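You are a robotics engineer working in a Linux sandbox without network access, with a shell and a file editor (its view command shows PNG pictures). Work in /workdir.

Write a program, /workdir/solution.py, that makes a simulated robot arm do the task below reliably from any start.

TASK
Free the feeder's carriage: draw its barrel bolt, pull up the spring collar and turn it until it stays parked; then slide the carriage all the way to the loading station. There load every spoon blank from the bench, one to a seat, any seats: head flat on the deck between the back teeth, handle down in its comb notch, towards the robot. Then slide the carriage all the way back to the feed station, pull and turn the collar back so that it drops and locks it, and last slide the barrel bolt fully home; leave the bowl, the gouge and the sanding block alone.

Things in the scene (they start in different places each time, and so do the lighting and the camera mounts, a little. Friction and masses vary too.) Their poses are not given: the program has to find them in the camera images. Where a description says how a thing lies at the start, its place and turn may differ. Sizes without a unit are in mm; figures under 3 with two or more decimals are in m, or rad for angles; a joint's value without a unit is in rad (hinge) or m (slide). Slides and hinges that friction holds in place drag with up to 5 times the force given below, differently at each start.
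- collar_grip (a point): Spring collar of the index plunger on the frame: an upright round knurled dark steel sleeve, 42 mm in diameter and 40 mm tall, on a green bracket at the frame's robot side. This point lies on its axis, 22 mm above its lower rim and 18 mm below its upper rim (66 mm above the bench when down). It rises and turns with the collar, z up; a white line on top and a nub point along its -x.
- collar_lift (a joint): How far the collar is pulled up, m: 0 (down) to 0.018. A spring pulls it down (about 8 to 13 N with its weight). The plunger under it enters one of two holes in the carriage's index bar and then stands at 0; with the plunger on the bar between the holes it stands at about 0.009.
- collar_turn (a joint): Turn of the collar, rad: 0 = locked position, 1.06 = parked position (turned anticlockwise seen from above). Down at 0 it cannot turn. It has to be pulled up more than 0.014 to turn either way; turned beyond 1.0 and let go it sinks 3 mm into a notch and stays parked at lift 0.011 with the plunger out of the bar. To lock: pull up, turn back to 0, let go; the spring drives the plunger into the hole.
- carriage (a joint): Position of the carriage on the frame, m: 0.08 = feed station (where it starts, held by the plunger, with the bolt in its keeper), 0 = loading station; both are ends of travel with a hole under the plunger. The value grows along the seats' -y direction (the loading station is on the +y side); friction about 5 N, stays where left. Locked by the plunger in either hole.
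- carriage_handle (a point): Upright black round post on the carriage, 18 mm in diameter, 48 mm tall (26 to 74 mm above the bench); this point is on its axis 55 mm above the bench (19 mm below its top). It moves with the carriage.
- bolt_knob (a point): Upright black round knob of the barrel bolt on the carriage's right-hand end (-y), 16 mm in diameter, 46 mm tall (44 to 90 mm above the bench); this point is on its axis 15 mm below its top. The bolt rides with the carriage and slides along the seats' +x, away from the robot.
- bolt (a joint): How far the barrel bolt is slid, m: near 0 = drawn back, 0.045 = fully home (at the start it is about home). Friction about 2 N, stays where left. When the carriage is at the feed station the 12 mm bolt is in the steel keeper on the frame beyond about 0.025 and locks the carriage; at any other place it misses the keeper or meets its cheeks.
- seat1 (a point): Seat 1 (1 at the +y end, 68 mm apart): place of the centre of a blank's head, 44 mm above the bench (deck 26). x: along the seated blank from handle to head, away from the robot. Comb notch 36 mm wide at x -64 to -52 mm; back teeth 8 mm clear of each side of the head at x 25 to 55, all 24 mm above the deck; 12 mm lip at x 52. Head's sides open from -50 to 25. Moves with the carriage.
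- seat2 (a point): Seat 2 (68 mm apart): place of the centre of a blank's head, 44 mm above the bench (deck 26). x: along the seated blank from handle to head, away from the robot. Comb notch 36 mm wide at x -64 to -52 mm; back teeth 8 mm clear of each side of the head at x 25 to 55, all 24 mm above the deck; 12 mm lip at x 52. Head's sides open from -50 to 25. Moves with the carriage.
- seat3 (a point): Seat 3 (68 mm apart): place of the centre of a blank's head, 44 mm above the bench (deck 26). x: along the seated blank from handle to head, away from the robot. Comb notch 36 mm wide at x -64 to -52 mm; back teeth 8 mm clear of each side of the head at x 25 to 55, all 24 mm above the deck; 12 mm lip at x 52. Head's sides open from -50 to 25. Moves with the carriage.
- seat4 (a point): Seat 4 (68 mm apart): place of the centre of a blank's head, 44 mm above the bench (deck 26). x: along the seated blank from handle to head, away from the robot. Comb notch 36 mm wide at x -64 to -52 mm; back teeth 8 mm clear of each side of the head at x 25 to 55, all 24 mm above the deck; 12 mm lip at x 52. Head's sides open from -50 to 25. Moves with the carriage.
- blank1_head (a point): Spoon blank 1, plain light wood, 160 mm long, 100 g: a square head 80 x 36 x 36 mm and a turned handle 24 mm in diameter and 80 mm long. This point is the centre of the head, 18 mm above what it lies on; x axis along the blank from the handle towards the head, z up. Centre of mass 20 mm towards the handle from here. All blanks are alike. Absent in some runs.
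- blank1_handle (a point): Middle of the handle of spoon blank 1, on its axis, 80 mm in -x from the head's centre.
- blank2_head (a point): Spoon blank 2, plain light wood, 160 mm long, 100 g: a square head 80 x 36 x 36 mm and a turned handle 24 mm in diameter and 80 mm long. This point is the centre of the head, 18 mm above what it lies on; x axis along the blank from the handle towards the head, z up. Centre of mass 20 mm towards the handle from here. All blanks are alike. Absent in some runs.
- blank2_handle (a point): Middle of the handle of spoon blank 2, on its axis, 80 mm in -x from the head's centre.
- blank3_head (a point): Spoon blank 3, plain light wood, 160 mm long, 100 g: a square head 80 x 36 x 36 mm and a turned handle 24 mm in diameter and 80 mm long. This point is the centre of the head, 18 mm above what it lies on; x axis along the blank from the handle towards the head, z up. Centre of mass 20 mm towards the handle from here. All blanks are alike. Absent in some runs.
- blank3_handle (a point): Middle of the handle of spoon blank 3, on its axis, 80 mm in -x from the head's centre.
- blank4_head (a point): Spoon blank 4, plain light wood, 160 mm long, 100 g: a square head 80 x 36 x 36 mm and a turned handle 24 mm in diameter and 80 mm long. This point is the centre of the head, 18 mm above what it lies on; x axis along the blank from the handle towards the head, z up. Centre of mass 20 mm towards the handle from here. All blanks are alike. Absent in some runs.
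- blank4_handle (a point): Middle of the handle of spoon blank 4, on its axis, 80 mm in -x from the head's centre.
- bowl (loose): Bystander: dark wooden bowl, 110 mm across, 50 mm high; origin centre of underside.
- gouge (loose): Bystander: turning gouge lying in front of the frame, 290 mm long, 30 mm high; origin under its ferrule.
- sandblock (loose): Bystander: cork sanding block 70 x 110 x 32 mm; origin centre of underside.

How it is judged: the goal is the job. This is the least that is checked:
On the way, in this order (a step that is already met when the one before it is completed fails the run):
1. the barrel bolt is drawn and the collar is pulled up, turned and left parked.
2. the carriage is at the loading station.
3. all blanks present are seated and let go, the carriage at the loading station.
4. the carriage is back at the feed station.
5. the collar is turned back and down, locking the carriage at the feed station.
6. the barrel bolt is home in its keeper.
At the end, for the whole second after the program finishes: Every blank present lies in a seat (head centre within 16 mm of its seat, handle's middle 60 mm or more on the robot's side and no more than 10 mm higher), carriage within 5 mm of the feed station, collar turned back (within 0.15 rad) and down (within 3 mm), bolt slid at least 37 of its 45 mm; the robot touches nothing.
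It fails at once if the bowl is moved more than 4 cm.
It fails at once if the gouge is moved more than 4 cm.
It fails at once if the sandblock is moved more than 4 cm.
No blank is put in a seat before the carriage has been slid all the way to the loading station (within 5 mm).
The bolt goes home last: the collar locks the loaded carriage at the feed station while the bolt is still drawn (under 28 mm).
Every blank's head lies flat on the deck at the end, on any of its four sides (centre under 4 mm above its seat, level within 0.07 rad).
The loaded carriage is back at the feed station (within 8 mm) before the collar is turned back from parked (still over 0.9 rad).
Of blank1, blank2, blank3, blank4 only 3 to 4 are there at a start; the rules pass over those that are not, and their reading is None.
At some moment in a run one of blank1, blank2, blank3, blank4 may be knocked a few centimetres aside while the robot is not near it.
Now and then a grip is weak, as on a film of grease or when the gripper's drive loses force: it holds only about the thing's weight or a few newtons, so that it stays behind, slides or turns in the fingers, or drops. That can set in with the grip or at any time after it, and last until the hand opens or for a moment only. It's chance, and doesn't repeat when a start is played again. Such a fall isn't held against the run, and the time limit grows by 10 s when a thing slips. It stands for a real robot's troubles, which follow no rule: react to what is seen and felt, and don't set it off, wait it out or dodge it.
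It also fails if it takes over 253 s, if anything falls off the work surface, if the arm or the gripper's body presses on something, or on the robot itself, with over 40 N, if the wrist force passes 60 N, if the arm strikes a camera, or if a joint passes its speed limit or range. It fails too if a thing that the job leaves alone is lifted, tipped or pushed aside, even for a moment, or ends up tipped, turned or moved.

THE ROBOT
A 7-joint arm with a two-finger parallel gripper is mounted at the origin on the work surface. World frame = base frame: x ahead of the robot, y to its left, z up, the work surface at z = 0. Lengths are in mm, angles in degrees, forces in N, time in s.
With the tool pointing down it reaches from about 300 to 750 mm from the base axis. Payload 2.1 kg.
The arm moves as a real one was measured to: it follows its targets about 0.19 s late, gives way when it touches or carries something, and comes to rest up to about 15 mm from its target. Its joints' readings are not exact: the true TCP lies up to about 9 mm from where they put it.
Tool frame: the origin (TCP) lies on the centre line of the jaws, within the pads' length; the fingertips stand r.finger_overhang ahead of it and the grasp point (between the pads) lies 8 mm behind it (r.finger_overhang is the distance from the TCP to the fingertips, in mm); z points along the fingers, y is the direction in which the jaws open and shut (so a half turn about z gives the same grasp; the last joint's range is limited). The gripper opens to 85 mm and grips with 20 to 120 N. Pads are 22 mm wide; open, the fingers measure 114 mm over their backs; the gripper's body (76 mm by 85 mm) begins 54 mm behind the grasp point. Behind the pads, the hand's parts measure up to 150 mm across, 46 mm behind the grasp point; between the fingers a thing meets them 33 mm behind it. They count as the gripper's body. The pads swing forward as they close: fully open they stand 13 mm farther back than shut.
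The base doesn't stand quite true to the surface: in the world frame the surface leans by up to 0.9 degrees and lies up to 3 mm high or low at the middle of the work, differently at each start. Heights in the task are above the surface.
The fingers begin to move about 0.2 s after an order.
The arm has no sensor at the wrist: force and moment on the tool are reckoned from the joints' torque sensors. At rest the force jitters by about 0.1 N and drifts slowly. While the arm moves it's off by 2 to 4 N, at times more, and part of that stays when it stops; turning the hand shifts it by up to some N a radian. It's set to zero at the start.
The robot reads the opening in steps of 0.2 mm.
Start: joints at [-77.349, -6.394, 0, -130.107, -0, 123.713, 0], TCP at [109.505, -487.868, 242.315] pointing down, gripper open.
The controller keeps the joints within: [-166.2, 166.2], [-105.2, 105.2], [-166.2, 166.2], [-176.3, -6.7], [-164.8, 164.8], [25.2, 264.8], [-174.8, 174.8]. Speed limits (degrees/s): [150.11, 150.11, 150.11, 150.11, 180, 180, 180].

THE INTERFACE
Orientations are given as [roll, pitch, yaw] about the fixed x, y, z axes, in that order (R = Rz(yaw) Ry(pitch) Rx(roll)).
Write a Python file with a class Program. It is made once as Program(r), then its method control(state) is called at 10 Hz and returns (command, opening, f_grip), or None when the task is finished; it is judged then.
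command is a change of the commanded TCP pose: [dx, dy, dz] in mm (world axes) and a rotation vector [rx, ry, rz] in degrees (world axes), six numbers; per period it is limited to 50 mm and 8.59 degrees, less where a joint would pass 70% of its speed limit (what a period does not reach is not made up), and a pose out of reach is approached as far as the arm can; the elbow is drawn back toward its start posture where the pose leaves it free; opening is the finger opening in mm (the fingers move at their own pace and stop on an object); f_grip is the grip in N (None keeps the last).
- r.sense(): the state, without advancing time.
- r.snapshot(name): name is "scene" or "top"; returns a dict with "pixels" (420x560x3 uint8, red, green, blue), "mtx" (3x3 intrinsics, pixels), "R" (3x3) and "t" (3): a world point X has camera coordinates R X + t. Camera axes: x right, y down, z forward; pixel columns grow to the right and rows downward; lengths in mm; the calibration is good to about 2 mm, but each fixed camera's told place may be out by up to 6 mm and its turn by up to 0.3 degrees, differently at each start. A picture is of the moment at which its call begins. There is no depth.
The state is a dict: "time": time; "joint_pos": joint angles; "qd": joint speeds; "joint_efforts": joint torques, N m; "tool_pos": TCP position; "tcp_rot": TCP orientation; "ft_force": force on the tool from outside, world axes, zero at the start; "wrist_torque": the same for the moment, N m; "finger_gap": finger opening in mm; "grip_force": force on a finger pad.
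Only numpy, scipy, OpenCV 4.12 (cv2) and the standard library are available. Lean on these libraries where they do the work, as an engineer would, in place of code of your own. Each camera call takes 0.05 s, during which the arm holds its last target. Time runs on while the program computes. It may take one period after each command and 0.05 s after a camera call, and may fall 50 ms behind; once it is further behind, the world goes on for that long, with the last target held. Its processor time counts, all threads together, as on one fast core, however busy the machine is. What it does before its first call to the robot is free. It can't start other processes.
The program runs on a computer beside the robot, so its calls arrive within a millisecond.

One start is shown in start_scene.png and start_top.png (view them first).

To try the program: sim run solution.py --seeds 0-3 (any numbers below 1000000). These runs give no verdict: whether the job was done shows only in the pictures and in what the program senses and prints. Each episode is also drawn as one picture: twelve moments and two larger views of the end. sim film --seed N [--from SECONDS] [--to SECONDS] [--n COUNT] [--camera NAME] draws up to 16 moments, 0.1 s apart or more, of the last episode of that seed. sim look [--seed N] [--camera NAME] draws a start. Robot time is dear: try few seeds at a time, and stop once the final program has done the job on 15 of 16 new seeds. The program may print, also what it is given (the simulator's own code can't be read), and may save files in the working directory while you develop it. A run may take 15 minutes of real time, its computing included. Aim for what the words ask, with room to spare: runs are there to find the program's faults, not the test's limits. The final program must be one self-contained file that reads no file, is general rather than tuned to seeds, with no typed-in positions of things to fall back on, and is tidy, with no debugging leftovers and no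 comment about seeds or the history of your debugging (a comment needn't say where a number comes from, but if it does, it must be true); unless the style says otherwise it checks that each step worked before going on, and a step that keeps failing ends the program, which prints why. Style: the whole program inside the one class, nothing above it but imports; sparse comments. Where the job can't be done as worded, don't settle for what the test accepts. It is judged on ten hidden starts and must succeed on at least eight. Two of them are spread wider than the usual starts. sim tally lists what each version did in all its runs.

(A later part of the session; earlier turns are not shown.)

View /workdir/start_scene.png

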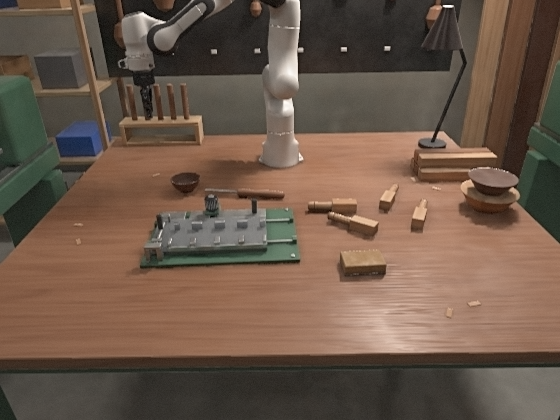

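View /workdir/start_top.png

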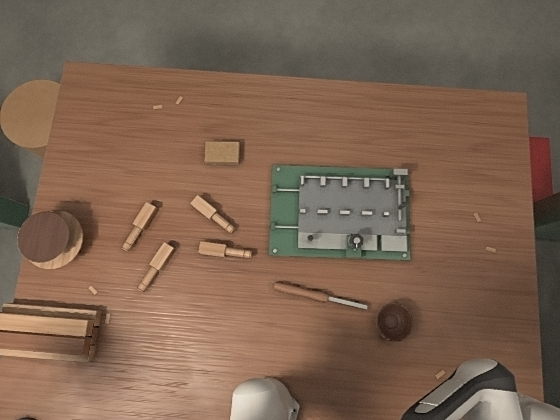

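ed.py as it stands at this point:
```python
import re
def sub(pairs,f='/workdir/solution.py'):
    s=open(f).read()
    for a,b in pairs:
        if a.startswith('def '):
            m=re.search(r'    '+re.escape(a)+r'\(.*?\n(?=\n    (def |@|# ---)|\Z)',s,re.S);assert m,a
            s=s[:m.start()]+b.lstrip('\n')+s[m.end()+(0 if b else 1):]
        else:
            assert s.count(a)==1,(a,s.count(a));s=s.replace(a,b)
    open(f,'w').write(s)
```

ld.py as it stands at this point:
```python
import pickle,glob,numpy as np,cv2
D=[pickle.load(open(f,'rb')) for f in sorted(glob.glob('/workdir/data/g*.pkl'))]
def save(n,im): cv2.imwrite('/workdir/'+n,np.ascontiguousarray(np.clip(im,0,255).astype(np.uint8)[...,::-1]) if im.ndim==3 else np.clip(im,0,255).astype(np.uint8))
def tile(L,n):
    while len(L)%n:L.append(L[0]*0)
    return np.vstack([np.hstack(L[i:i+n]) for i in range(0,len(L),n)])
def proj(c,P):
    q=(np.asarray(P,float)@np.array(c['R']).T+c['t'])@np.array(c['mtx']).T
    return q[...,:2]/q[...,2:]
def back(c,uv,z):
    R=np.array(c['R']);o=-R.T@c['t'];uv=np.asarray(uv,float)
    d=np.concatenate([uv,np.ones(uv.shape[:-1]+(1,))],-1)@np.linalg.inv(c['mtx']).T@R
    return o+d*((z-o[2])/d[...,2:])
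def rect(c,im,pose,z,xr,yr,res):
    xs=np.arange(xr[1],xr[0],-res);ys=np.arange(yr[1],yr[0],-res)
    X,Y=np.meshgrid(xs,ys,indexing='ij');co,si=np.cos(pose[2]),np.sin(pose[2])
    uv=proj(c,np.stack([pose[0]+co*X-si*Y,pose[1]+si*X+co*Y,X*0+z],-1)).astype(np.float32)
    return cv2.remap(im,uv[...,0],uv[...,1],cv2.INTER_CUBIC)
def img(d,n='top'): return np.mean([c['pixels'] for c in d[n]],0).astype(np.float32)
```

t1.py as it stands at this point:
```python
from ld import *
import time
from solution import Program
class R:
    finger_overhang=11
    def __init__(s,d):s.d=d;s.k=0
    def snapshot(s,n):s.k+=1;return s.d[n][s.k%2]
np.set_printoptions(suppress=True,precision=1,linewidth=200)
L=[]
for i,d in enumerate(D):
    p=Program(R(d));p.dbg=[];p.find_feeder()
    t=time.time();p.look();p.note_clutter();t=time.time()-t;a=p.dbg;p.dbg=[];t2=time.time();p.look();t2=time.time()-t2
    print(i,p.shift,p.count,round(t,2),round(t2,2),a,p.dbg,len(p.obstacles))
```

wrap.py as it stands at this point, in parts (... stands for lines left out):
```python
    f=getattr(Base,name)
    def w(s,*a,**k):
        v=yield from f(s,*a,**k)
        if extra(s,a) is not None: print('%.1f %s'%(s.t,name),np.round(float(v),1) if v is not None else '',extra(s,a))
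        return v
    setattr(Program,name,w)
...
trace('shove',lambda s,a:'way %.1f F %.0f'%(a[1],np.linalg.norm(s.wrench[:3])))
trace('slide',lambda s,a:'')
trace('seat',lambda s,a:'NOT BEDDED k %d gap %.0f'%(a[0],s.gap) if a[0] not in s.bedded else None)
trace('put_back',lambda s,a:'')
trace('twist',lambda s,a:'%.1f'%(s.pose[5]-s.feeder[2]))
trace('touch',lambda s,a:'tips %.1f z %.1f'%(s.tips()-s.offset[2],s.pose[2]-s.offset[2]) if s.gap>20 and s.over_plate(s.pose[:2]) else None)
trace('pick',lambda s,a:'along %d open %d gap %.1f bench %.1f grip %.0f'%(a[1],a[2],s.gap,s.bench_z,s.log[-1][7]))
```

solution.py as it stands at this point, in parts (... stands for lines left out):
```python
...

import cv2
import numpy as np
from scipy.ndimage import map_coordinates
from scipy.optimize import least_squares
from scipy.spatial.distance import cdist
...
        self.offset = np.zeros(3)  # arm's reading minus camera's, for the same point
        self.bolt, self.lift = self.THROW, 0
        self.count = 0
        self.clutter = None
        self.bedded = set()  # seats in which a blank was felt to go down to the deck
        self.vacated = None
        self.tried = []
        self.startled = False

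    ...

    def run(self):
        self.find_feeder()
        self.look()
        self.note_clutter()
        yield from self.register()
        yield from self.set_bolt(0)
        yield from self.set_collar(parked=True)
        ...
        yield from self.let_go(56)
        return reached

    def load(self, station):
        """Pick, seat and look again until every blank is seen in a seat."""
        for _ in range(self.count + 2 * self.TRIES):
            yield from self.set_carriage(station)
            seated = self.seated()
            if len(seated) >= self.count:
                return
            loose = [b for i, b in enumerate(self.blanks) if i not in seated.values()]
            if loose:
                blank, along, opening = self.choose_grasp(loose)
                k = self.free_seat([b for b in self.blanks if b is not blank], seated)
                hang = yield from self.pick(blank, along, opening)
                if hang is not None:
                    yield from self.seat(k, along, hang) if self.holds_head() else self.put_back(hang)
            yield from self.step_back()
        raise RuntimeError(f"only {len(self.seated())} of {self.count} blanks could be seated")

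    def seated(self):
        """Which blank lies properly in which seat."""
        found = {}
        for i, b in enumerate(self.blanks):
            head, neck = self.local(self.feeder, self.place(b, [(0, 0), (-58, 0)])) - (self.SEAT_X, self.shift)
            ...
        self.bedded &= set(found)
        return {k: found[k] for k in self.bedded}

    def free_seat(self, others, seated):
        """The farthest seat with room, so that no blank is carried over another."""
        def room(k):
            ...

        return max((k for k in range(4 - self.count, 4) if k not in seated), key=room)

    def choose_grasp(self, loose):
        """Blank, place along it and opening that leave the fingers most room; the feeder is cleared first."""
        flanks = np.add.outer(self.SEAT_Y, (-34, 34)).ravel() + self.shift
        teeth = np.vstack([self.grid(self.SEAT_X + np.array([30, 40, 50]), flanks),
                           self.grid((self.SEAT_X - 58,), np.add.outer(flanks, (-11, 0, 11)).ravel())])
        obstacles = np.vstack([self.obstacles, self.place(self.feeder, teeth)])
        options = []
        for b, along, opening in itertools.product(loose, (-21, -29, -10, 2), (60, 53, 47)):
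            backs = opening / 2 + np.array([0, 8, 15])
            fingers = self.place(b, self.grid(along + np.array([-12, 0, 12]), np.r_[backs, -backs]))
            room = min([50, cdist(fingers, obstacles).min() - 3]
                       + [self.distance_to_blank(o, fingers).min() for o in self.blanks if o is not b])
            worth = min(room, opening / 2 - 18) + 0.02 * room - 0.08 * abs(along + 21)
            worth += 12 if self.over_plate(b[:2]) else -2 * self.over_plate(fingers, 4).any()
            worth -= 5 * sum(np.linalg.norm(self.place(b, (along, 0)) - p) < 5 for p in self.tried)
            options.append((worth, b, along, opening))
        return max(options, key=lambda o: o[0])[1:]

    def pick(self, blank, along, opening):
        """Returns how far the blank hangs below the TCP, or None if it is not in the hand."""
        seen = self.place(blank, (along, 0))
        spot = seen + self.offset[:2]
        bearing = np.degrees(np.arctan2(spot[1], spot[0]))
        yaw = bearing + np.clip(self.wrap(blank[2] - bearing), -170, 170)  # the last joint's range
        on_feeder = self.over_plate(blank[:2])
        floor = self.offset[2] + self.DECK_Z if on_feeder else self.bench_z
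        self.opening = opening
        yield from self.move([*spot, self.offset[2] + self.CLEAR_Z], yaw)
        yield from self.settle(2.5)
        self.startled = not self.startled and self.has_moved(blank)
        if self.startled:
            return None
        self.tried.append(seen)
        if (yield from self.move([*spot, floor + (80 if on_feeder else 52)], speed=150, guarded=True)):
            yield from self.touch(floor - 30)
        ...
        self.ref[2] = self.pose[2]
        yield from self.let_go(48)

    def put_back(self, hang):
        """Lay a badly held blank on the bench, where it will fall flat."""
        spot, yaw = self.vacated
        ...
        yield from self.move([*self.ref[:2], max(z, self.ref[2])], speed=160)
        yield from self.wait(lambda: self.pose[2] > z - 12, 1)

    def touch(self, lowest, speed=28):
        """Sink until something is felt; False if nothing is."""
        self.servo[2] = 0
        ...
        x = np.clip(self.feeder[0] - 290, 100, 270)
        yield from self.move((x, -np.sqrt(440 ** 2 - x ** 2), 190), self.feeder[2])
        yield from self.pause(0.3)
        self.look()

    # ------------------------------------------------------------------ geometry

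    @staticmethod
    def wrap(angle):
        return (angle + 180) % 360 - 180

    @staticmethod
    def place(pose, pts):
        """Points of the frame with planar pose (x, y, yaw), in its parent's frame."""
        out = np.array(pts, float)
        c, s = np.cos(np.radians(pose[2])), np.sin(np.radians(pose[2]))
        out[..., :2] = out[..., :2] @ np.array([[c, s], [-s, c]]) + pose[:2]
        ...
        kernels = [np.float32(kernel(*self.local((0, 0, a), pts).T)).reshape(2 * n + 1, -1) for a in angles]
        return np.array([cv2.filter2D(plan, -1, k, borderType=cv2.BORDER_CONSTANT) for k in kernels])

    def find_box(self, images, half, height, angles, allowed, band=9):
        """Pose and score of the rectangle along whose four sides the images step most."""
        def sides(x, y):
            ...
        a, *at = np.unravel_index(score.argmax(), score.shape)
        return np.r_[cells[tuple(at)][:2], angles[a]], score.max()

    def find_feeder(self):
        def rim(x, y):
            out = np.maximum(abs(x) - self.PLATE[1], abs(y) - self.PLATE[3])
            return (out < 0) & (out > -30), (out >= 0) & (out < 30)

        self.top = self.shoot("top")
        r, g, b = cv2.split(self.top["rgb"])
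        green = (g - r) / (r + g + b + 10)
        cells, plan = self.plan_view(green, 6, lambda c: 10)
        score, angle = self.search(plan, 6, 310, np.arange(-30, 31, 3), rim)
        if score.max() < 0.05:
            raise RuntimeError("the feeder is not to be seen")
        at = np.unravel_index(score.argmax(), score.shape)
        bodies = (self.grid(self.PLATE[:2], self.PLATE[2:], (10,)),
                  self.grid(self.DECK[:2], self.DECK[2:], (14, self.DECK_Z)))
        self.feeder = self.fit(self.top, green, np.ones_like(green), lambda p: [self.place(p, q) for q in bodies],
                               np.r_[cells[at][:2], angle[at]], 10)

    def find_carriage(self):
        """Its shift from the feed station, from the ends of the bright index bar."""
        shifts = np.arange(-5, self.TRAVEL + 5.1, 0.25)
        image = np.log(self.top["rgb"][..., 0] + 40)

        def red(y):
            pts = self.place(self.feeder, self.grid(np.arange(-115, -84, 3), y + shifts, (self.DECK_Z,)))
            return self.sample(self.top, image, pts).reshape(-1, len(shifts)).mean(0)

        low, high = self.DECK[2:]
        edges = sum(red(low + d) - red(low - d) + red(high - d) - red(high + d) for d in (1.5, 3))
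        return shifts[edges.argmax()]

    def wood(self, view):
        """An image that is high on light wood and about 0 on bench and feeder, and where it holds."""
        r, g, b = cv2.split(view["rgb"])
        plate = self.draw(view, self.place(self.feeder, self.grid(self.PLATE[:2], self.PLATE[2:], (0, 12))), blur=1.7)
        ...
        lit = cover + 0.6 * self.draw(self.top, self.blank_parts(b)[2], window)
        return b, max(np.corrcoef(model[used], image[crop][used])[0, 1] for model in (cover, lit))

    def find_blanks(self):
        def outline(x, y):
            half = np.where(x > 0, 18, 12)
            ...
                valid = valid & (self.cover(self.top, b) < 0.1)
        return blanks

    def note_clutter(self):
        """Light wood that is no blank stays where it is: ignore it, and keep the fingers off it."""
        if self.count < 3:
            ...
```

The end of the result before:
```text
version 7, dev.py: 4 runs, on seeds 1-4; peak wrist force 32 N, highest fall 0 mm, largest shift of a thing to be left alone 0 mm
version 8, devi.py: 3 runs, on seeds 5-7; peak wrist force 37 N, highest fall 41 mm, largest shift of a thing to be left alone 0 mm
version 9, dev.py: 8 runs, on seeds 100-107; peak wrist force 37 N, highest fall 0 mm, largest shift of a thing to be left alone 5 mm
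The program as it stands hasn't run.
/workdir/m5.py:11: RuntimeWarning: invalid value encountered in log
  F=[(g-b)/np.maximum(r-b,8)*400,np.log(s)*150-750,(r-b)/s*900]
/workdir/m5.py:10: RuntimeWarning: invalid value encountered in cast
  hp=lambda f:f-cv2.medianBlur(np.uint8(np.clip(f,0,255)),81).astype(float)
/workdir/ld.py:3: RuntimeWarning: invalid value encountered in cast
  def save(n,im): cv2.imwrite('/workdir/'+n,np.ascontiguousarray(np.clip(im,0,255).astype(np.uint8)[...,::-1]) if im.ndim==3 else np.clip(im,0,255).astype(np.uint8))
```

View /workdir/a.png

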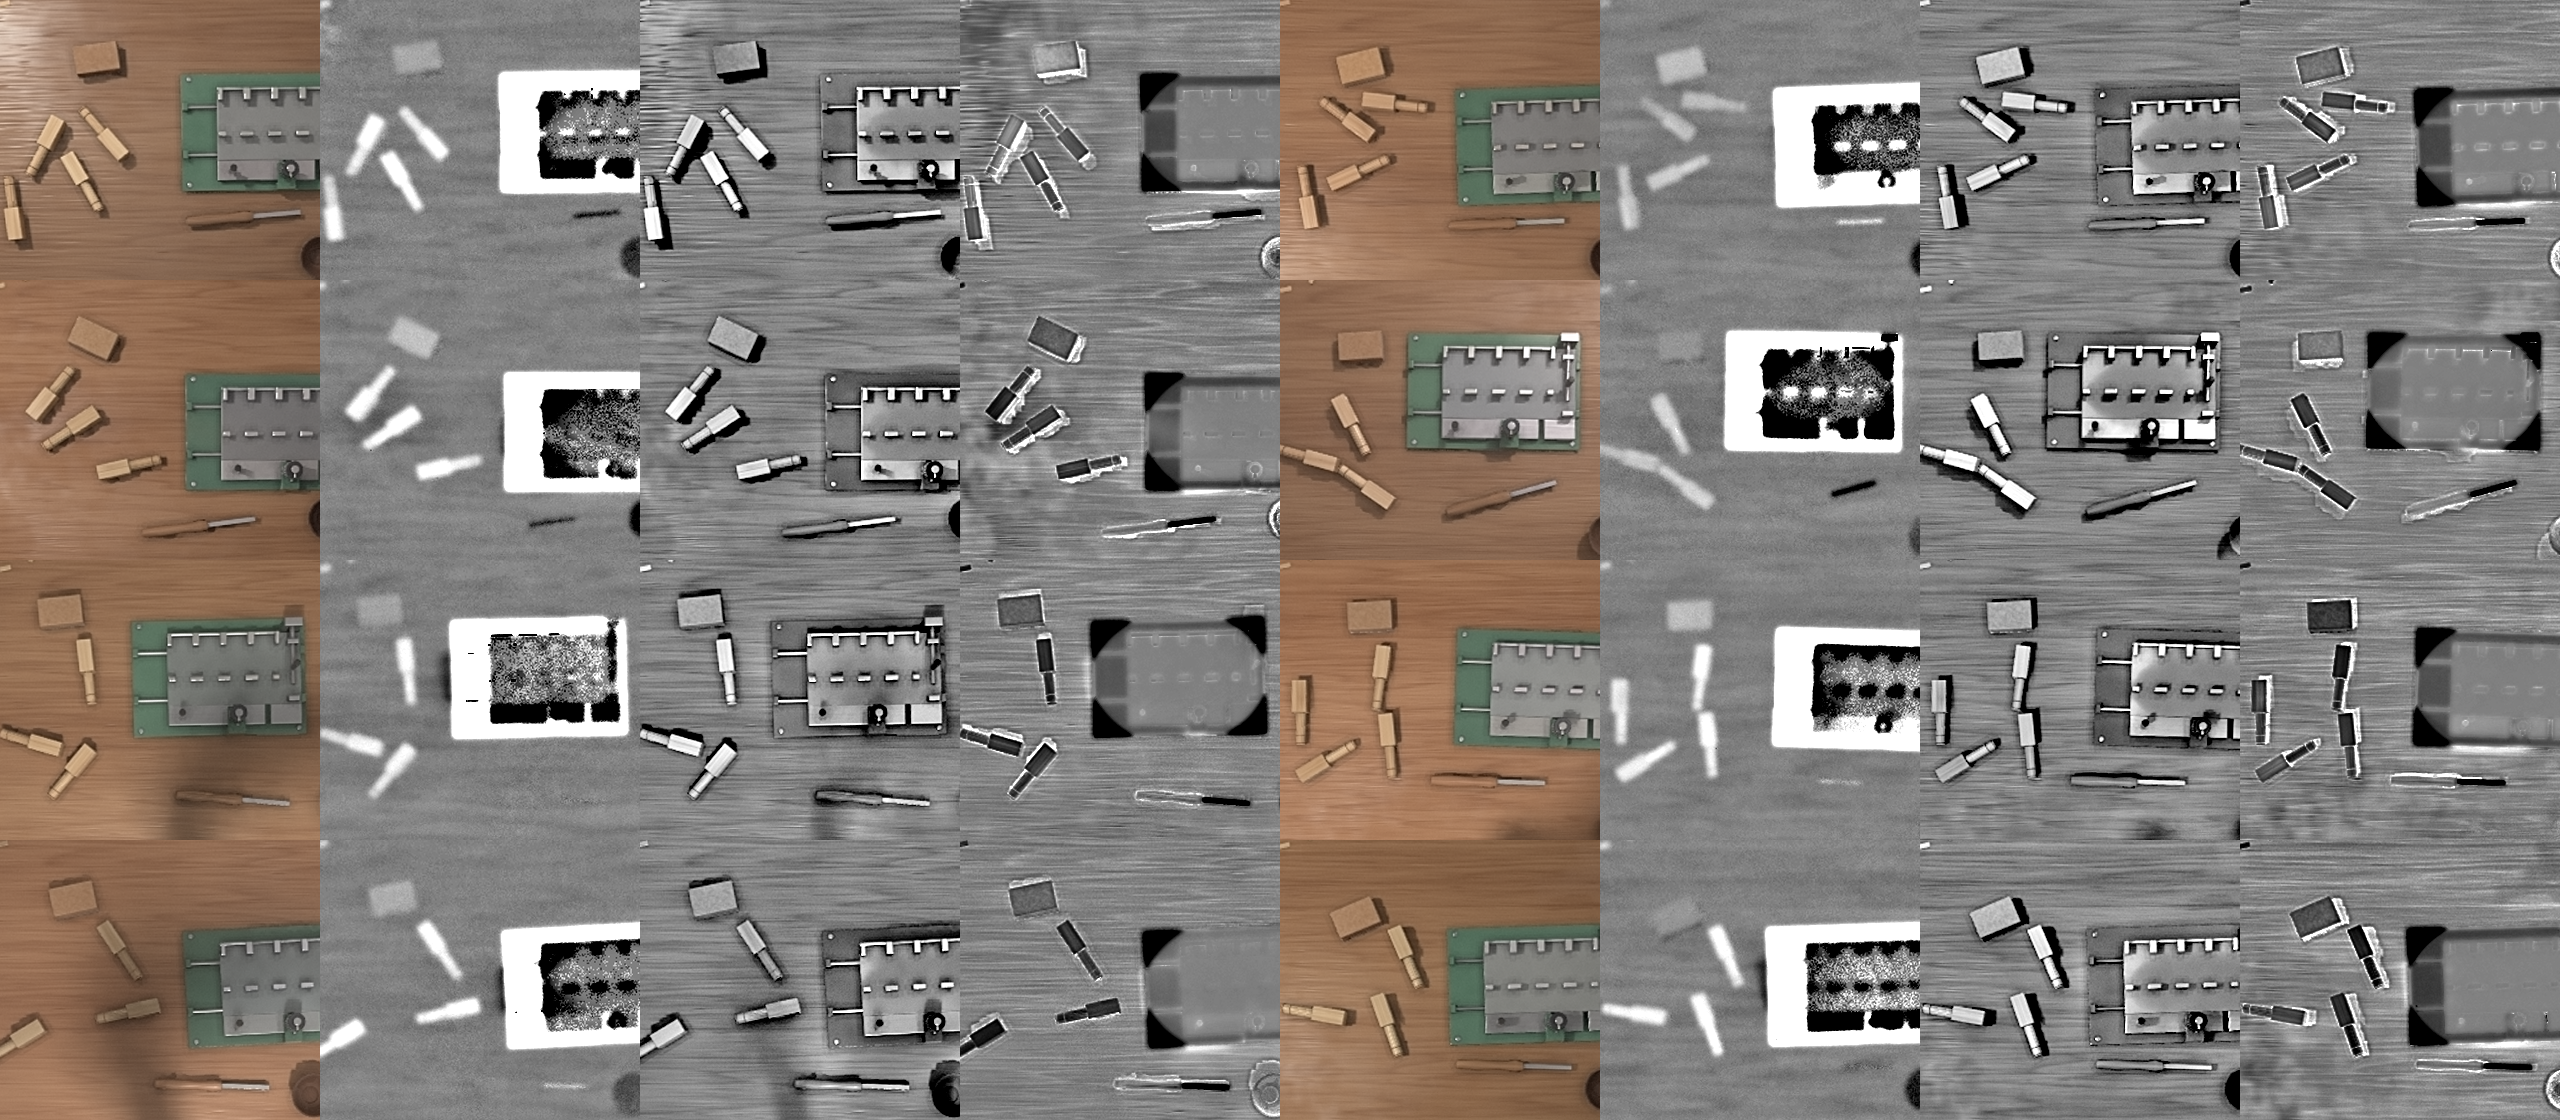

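```bash
cd /workdir; python3 - <<'E'
from ed import sub
sub([("def find_box",'''
    def find_box(self, image, half, height, angles, allowed, band=9):
        """Pose and contrast of the rectangle that stands out most from what lies around it."""
        def sides(x, y):
            out = np.maximum(abs(x) - half[0], abs(y) - half[1])
            inner, outer = (out < 0) & (out > -band), (out >= 0) & (out < band)
            return inner / inner.sum() - outer / outer.sum()

        cells, plan = self.plan_view(image, max(band / 3, 4), lambda c: height)
        score = self.search(plan, max(band / 3, 4), np.hypot(*half) + 2 * band, angles, sides) * allowed(cells)
        a, i, j = np.unravel_index(score.argmax(), score.shape)
        return np.r_[cells[i, j, :2], angles[a]], score.max()
'''),
("def find_feeder",'''
    def find_feeder(self):
        self.top = self.shoot("top")
        r, g, b = cv2.split(self.top["rgb"])
        green = (g - r) / (r + g + b + 10)
        guess, contrast = self.find_box(green, self.PLATE[1::2], 10, np.arange(-30, 31, 3), self.in_reach, 21)
        if contrast < 0.05:
            raise RuntimeError("the feeder is not to be seen")
        bodies = (self.grid(self.PLATE[:2], self.PLATE[2:], (10,)),
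                  self.grid(self.DECK[:2], self.DECK[2:], (14, self.DECK_Z)))
        self.feeder = self.fit(self.top, green, np.ones_like(green),
                               lambda p: [self.place(p, q) for q in bodies], guess, 10)

    def find_bystanders(self):
        """Outlines for the fingers to keep off, and the light wood in the picture that is no blank."""
        def on_bench(cells):
            return self.in_reach(cells, 80) & (abs(cells[..., 1]) < 500) & ~self.over_plate(cells, 22)

        wood = self.wood(self.top)[0]
        r, g, b = cv2.split(self.top["rgb"])
        light = np.log(r + g + b + 30)
        lighter = np.clip(light - cv2.blur(light, (21, 21)), -0.1, 0.06)
        block, _ = self.find_box(lighter + 0.4 * np.clip(wood, 0, 0.3), (55, 35), 32, np.arange(0, 180, 5), on_bench)
        blade, _ = self.find_box((b - r) / (r + g + b + 10), (55, 7), 14, np.arange(50, 131, 2), on_bench)
        self.bystanders = np.vstack([self.place(block, self.grid(np.linspace(-55, 55, 23), np.linspace(-35, 35, 15))),
                                     self.place(blade, self.grid(np.linspace(-55, 235, 59), np.linspace(-16, 16, 7)))])
        v, u = np.indices(wood.shape)
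        to_bench = np.linalg.inv(self.top["P"][:, [0, 1, 3]])
        ground = cv2.perspectiveTransform(np.float32(np.dstack([u, v])), to_bench)
        far = (cv2.blur(wood, (3, 3)) > 0.12) & ~self.in_reach(ground)
        body = self.draw(self.top, self.place(block, self.grid((-55, 55), (-35, 35), (0, 32))))
        self.clutter = (cv2.dilate(np.uint8(far), np.ones((5, 5))) > 0) | (body > 0.1)
'''),
("def note_clutter",""),
("        self.clutter = None\n",""),
("""        self.look()
        self.note_clutter()
""","""        self.find_bystanders()
        self.look()
        if self.count < 3:
            raise RuntimeError(f"only {self.count} blanks are to be seen")
        self.beds = self.blanks
"""),
("def find_blanks",'''
    def propose_blanks(self, image, valid):
        """Rough poses of the set of blanks that best covers the light wood without overlapping."""
        def body(x, y):
            return (abs(x) < 80) & (abs(y) < np.where(x > 0, 18, 12))

        def kernel(x, y):
            inside = body(x, y)
            around = (abs(x) < 90) & (abs(y) < np.where(x > 0, 28, 22)) & ~inside
            return inside / inside.sum() - 0.25 * around / around.sum()

        def height(pts):
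            return np.where(self.over_plate(pts), self.DECK_Z + 18, 18)

        cell, angles = 4, np.arange(0, 360, 5)
        cells, plan = self.plan_view(image * valid, cell, lambda c: height(c) + 3)
        level = np.maximum(maximum_filter(cv2.blur(plan, (3, 3)), 13), np.where(self.over_plate(cells), 0.6, 0.25))
        vote = np.clip((plan / level - 0.48) * 4, -1, 1) * self.sample(self.top, np.float32(valid), cells)
        score = self.search(np.float32(vote), cell, 96, angles, kernel) * self.in_reach(cells, 50)
        peaks = np.argwhere(score > 0.35)
        poses, gains, spots = [], [], []
        shape = self.grid(np.arange(-78, 80, 4), np.arange(-16, 17, 4))
        shape = shape[body(*shape.T)]
        rest = np.c_[cells[peaks[:, 1], peaks[:, 2], :2], angles[peaks[:, 0]], score[tuple(peaks.T)]]
        while len(rest) and len(poses) < 44:
            best = rest[rest[:, 3].argmax()]
            poses.append(best[:3])
            gains.append(best[3] - 0.3)
            spots.append(self.place(best, shape))
            rest = rest[(abs(self.local(best, rest[:, :2])) > (14, 9)).any(1) | (abs(self.wrap(rest[:, 2] - best[2])) > 12)]
        if not poses:
            return []
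        overlap = np.array([body(*self.local(p, spots).T).mean(0) for p in poses])
        gains, overlap = np.r_[gains, np.zeros(4)], np.pad(overlap + overlap.T, (0, 4))
        sets = np.array(list(itertools.combinations(range(len(gains)), 4)))
        worth = gains[sets].sum(1) - 1.3 * sum(overlap[sets[:, i], sets[:, j]] for i in range(4) for j in range(i))
        chosen = [poses[i] for i in sets[worth.argmax()] if i < len(poses)]
        heads = [self.place(p, (40, 0)) for p in chosen]
        return [np.r_[head, p[2], height(head)] for head, p in zip(heads, chosen)]

    def find_blanks(self):
        image, valid = self.wood(self.top)
        valid &= ~self.clutter
        blanks = self.propose_blanks(image, valid)
        covers, matches = [self.cover(self.top, b) for b in blanks], np.zeros(len(blanks))
        for sweep, i in itertools.product(range(2), range(len(blanks))):
            alone = valid & (sum(c for j, c in enumerate(covers) if j != i) < 0.15)
            b = blanks[i]
            blanks[i], matches[i] = self.fit_blank(image, alone, b)
            if sweep and matches[i] < 0.9:
                other, match = self.fit_blank(image, alone, np.r_[self.place(b, (-80, 0)), b[2] + 180, b[3]])
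                if match > matches[i] + 0.03:
                    blanks[i], matches[i] = other, match
            covers[i] = self.cover(self.top, blanks[i])
        self.dbg += list(np.round(matches, 2).tolist())
        order = np.argsort(-matches)
        return [blanks[i] for n, i in enumerate(order)
                if n < self.count and matches[i] > 0.55 or matches[i] > 0.8 and self.in_reach(blanks[i], 10)]
'''),
("import map_coordinates","import map_coordinates, maximum_filter"),
("def load",'''
    def load(self, station):
        """Pick, seat and look again until every blank is seen in a seat."""
        for _ in range(self.count + 2 * self.TRIES):
            yield from self.set_carriage(station)
            seated = self.seated()
            if len(seated) >= self.count:
                return
            loose = [b for i, b in enumerate(self.blanks) if i not in seated.values()]
            if loose:
                blank, along, side, opening = self.choose_grasp(loose)
                others = [b for b in self.blanks if b is not blank]
                held = yield from self.pick(blank, along, side, opening)
                if held and along in self.SEAT_GRASPS and self.holds_head():
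                    yield from self.seat(self.free_seat(others, seated), *held)
                elif held:
                    yield from self.put_aside(others, *held)
            yield from self.step_back()
        raise RuntimeError(f"only {len(self.seated())} of {self.count} blanks could be seated")
'''),
("    DT = 0.1\n","""    # Places along a blank, from its head's centre: those that fit a seat, and those that only free it.
    SEAT_GRASPS, OTHER_GRASPS = (-21, -29, -10, 2), (16, 28, -60, -80, -102)

    DT = 0.1
"""),
("def free_seat",'''
    def room_for(self, pose, others, cap):
        """Free space around a blank's axis if it lay at a pose."""
        spine = self.place(pose, self.grid(np.arange(-120, 41, 10), (0,)))
        return min([cap, cdist(spine, self.bystanders).min()] + [self.distance_to_blank(b, spine).min() for b in others])

    def free_seat(self, others, seated):
        """The farthest seat with room, so that no blank is carried over another."""
        def room(k):
            head = self.place(self.feeder, (self.SEAT_X, self.SEAT_Y[k] + self.shift))
            return self.room_for((*head, self.feeder[2]), others, 38)

        return max((k for k in range(4 - self.count, 4) if k not in seated), key=room)
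'''),
("def choose_grasp",'''
    def choose_grasp(self, loose):
        """Blank, place along and across it, and opening that leave the fingers most room."""
        flanks = np.add.outer(self.SEAT_Y, (-34, 34)).ravel() + self.shift
        teeth = np.vstack([self.grid(self.SEAT_X + np.array([30, 40, 50]), flanks),
                           self.grid((self.SEAT_X - 58,), np.add.outer(flanks, (-11, 0, 11)).ravel())])
        teeth = self.place(self.feeder, teeth)
        options = []
        for b in loose:
            others = [o for o in self.blanks if o is not b]
            near = self.distance_to_blank(b, self.bystanders)
            side = -3 * np.sign(self.local(b, self.bystanders[near.argmin()])[1]) * (near.min() < 12)
            for along, play in itertools.product(self.SEAT_GRASPS + self.OTHER_GRASPS, (12, 8.5, 5.5)):
                half = play + (18 if along > -40 else 12)
                backs = half + np.array([0, 8, 15])
                fingers = self.place(b, self.grid(along + np.array([-12, 0, 12]), side + np.r_[backs, -backs]))
                room = min([50, 2 * (cdist(fingers, self.bystanders).min() - 8), cdist(fingers, teeth).min() - 3]
                           + [self.distance_to_blank(o, fingers).min() for o in others])
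                worth = min(room, play) + 0.04 * room - 0.04 * abs(along + 21) - 4 * (along in self.OTHER_GRASPS)
                worth += 12 if self.over_plate(b[:2]) else -2 * self.over_plate(fingers, 4).any()
                worth -= 5 * sum(np.linalg.norm(self.place(b, (along, 0)) - p) < 6 for p in self.tried)
                options.append((worth, b, along, side, 2 * half))
        return max(options, key=lambda o: o[0])[1:]

    @staticmethod
    def bearing(spot):
        return np.degrees(np.arctan2(spot[1], spot[0]))

    def hand_yaw(self, spot, yaw):
        """The nearest to a yaw that the last joint's range allows."""
        bearing = np.degrees(np.arctan2(spot[1], spot[0]))
        return bearing + np.clip(self.wrap(yaw - bearing), -168, 168)
'''),
("""    @staticmethod
    def bearing(spot):
        return np.degrees(np.arctan2(spot[1], spot[0]))

""",""),
("def pick",'''
    def pick(self, blank, along, side, opening):
        """Returns where along it the blank is held and how far it hangs below the TCP, or None."""
        spot = self.place(blank, (along, side)) + self.offset[:2]
        on_feeder = self.over_plate(blank[:2])
        floor = self.offset[2] + self.DECK_Z if on_feeder else self.bench_z
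        self.opening = opening
        yield from self.move([*spot, self.offset[2] + self.CLEAR_Z], self.hand_yaw(spot, blank[2]))
        yield from self.settle(2.5)
        self.startled = not self.startled and self.has_moved(blank)
        if self.startled:
            return None
        self.tried.append(self.place(blank, (along, 0)))
        if (yield from self.move([*spot, floor + (80 if on_feeder else 52)], speed=150, guarded=True)):
            yield from self.touch(floor - 30)
        ground = self.tips()
        if not on_feeder:
            if ground > floor + 19:
                return None
            self.bench_z = min(ground, floor + 5)
        yield from self.back_off(8)  # the pads swing down as they close
        gap = yield from self.close(50)
        held = self.local(blank, self.pose[:3] - self.offset)[0], self.pose[2] - ground
        if not 20 < gap < (60 if on_feeder else 40):
            yield from self.let_go(max(opening, gap + 4))
            return None
        yield from self.rise(self.offset[2] + held[1] + (105 if on_feeder else 88))
        return held if self.gap > 20 else None
'''),
("def put_back",'''
    def put_aside(self, others, along, hang):
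        """Lay an awkwardly held blank in the roomiest of the places where blanks lay at first."""
        def room(bed):
            head = self.place(bed, self.grid((-40, 0), (-35, 35)))
            return self.room_for(bed, others, 45) + min(cdist(head, self.bystanders).min(), 40)

        bed = max(self.beds, key=room)
        spot = self.place(bed, (along, 0)) + self.offset[:2]
        yield from self.move([*spot, self.ref[2]], self.hand_yaw(spot, bed[2]), speed=250)
        yield from self.settle(3)
        if self.gap > 20:
            yield from self.touch(self.bench_z + hang - 12, 40)
            yield from self.let_go(self.gap + 14)
'''),
("        self.vacated = None\n",""),
("    def touch(","""    def back_off(self, height):
        \"\"\"Rise a little after a touch, allowing for the joints' friction changing sides.\"\"\"
        self.bias[:3] += [*(-6 * self.pose[:2] / np.hypot(*self.pose[:2])), 5]
        self.servo[:] = 1
        goal = self.ref[2] = self.pose[2] + height
        yield from self.wait(lambda: self.pose[2] > goal - 3, 1)
        yield from self.settle(2)

    def touch("""),
])
sub([("trace('put_back'","trace('put_aside'"),("(a[1],a[2],s.gap,s.bench_z,","(a[1],a[3],s.gap,s.bench_z,"),
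("np.round(float(v),1) if","np.round(np.array(v,float),1) if")],'/workdir/wrap.py')
E
cat > t1.py <<'E'
from ld import *
import time,glob
from solution import Program
class R:
    finger_overhang=11
    def __init__(s,d):s.d=d;s.k=0
    def snapshot(s,n):s.k+=1;return s.d[n][s.k%2]
np.set_printoptions(suppress=True,precision=1,linewidth=200)
L=[]
def show(p):
    im=cv2.resize(p.top['rgb'],None,fx=1.25,fy=1.25);T=lambda P:np.int32((p.project(p.top,P)*1.25+.12)*16)
    for b in p.blanks:
        for P in p.blank_parts(b)[1:]: cv2.polylines(im,[cv2.convexHull(T(P))],True,(0,255,255),1,8,4)
    for P,z in((p.bystanders[:345],32),(p.bystanders[345:],15)): cv2.polylines(im,[cv2.convexHull(T(np.c_[P,np.full(len(P),z)]))],True,(0,0,255),1,8,4)
    L.append(im[135:425,130:470])
if __name__=='__main__':
  for i,d in enumerate(D):
    p=Program(R(d));p.dbg=[];t=time.time();p.find_feeder();p.find_bystanders();t=time.time()-t
    t2=time.time();p.look();t2=time.time()-t2;p.shift=80
    print(i,p.count,round(t,2),round(t2,2),p.dbg,[tuple(map(float,p.choose_grasp([b])[1:])) for b in p.blanks if p.choose_grasp([b])[1:]!=(-21,0,60)]);show(p)
  save('a.png',tile(L,7))
E
OMP_NUM_THREADS=1 python3 t1.py
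```

View /workdir/a.png

```text
0 4 0.4 0.54 [0.96, 0.96, 0.96, 0.98] []
1 4 0.37 0.52 [0.91, 0.95, 0.94, 0.92] []
2 4 0.37 0.5 [0.93, 0.98, 0.93, 0.96] []
3 3 0.37 0.48 [0.96, 0.97, 0.97] []
4 4 0.37 0.51 [0.96, 0.96, 0.97, 0.96] [(-10.0, -0.0, 60.0)]
5 3 0.38 0.49 [0.97, 0.97, 0.96] []
6 3 0.38 0.5 [0.92, 0.95, 0.95] []
7 3 0.38 0.48 [0.95, 0.97, 0.94] []
8 4 0.38 0.51 [0.97, 0.92, 0.97, 0.95] []
9 4 0.38 0.51 [0.93, 0.94, 0.91, 0.95] [(2.0, -0.0, 53.0)]
10 4 0.37 0.52 [0.97, 0.97, 0.96, 0.97] [(28.0, 0.0, 60.0)]
11 4 0.37 0.51 [0.95, 0.95, 0.93, 0.95] []
12 4 0.37 0.51 [0.96, 0.97, 0.96, 0.94] []
13 3 0.38 0.49 [0.97, 0.94, 0.96] [(-10.0, 0.0, 60.0)]
14 4 0.37 0.51 [0.96, 0.97, 0.97, 0.97] []
15 4 0.38 0.52 [0.97, 0.95, 0.96, 0.97] [(-10.0, -0.0, 60.0)]
16 4 0.37 0.5 [0.97, 0.96, 0.97, 0.98] []
17 3 0.37 0.47 [0.96, 0.97, 0.96] []
18 4 0.37 0.49 [0.95, 0.97, 0.96, 0.97] []
19 4 0.36 0.51 [0.95, 0.93, 0.91, 0.96] []
20 3 0.36 0.47 [0.96, 0.96, 0.97] []
21 4 0.36 0.49 [0.93, 0.96, 0.95, 0.96] [(-10.0, 0.0, 53.0)]
22 4 0.37 0.51 [0.96, 0.97, 0.97, 0.96] []
23 3 0.35 0.46 [0.97, 0.97, 0.96] []
24 3 0.35 0.46 [0.95, 0.96, 0.98] []
25 3 0.35 0.46 [0.96, 0.96, 0.96] []
26 3 0.36 0.46 [0.96, 0.97, 0.95] [(2.0, 0.0, 53.0)]
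27 3 0.35 0.46 [0.97, 0.97, 0.96] []
28 3 0.35 0.47 [0.96, 0.98, 0.95] []
29 4 0.37 0.51 [0.93, 0.94, 0.94, 0.95] []
30 3 0.36 0.46 [0.97, 0.97, 0.97] []
31 4 0.36 0.49 [0.97, 0.98, 0.98, 0.98] []
32 3 0.36 0.47 [0.97, 0.95, 0.94] []
33 4 0.36 0.49 [0.94, 0.95, 0.97, 0.97] []
34 4 0.38 0.52 [0.98, 0.96, 0.98, 0.96] [(-29.0, -0.0, 53.0), (2.0, 0.0, 60.0)]
35 3 0.37 0.46 [0.98, 0.97, 0.96] []
36 4 0.36 0.49 [0.96, 0.97, 0.96, 0.95] []
37 3 0.36 0.47 [0.96, 0.97, 0.95] []
38 4 0.36 0.51 [0.95, 0.98, 0.96, 0.97] []
39 3 0.37 0.47 [0.96, 0.97, 0.96] []
```

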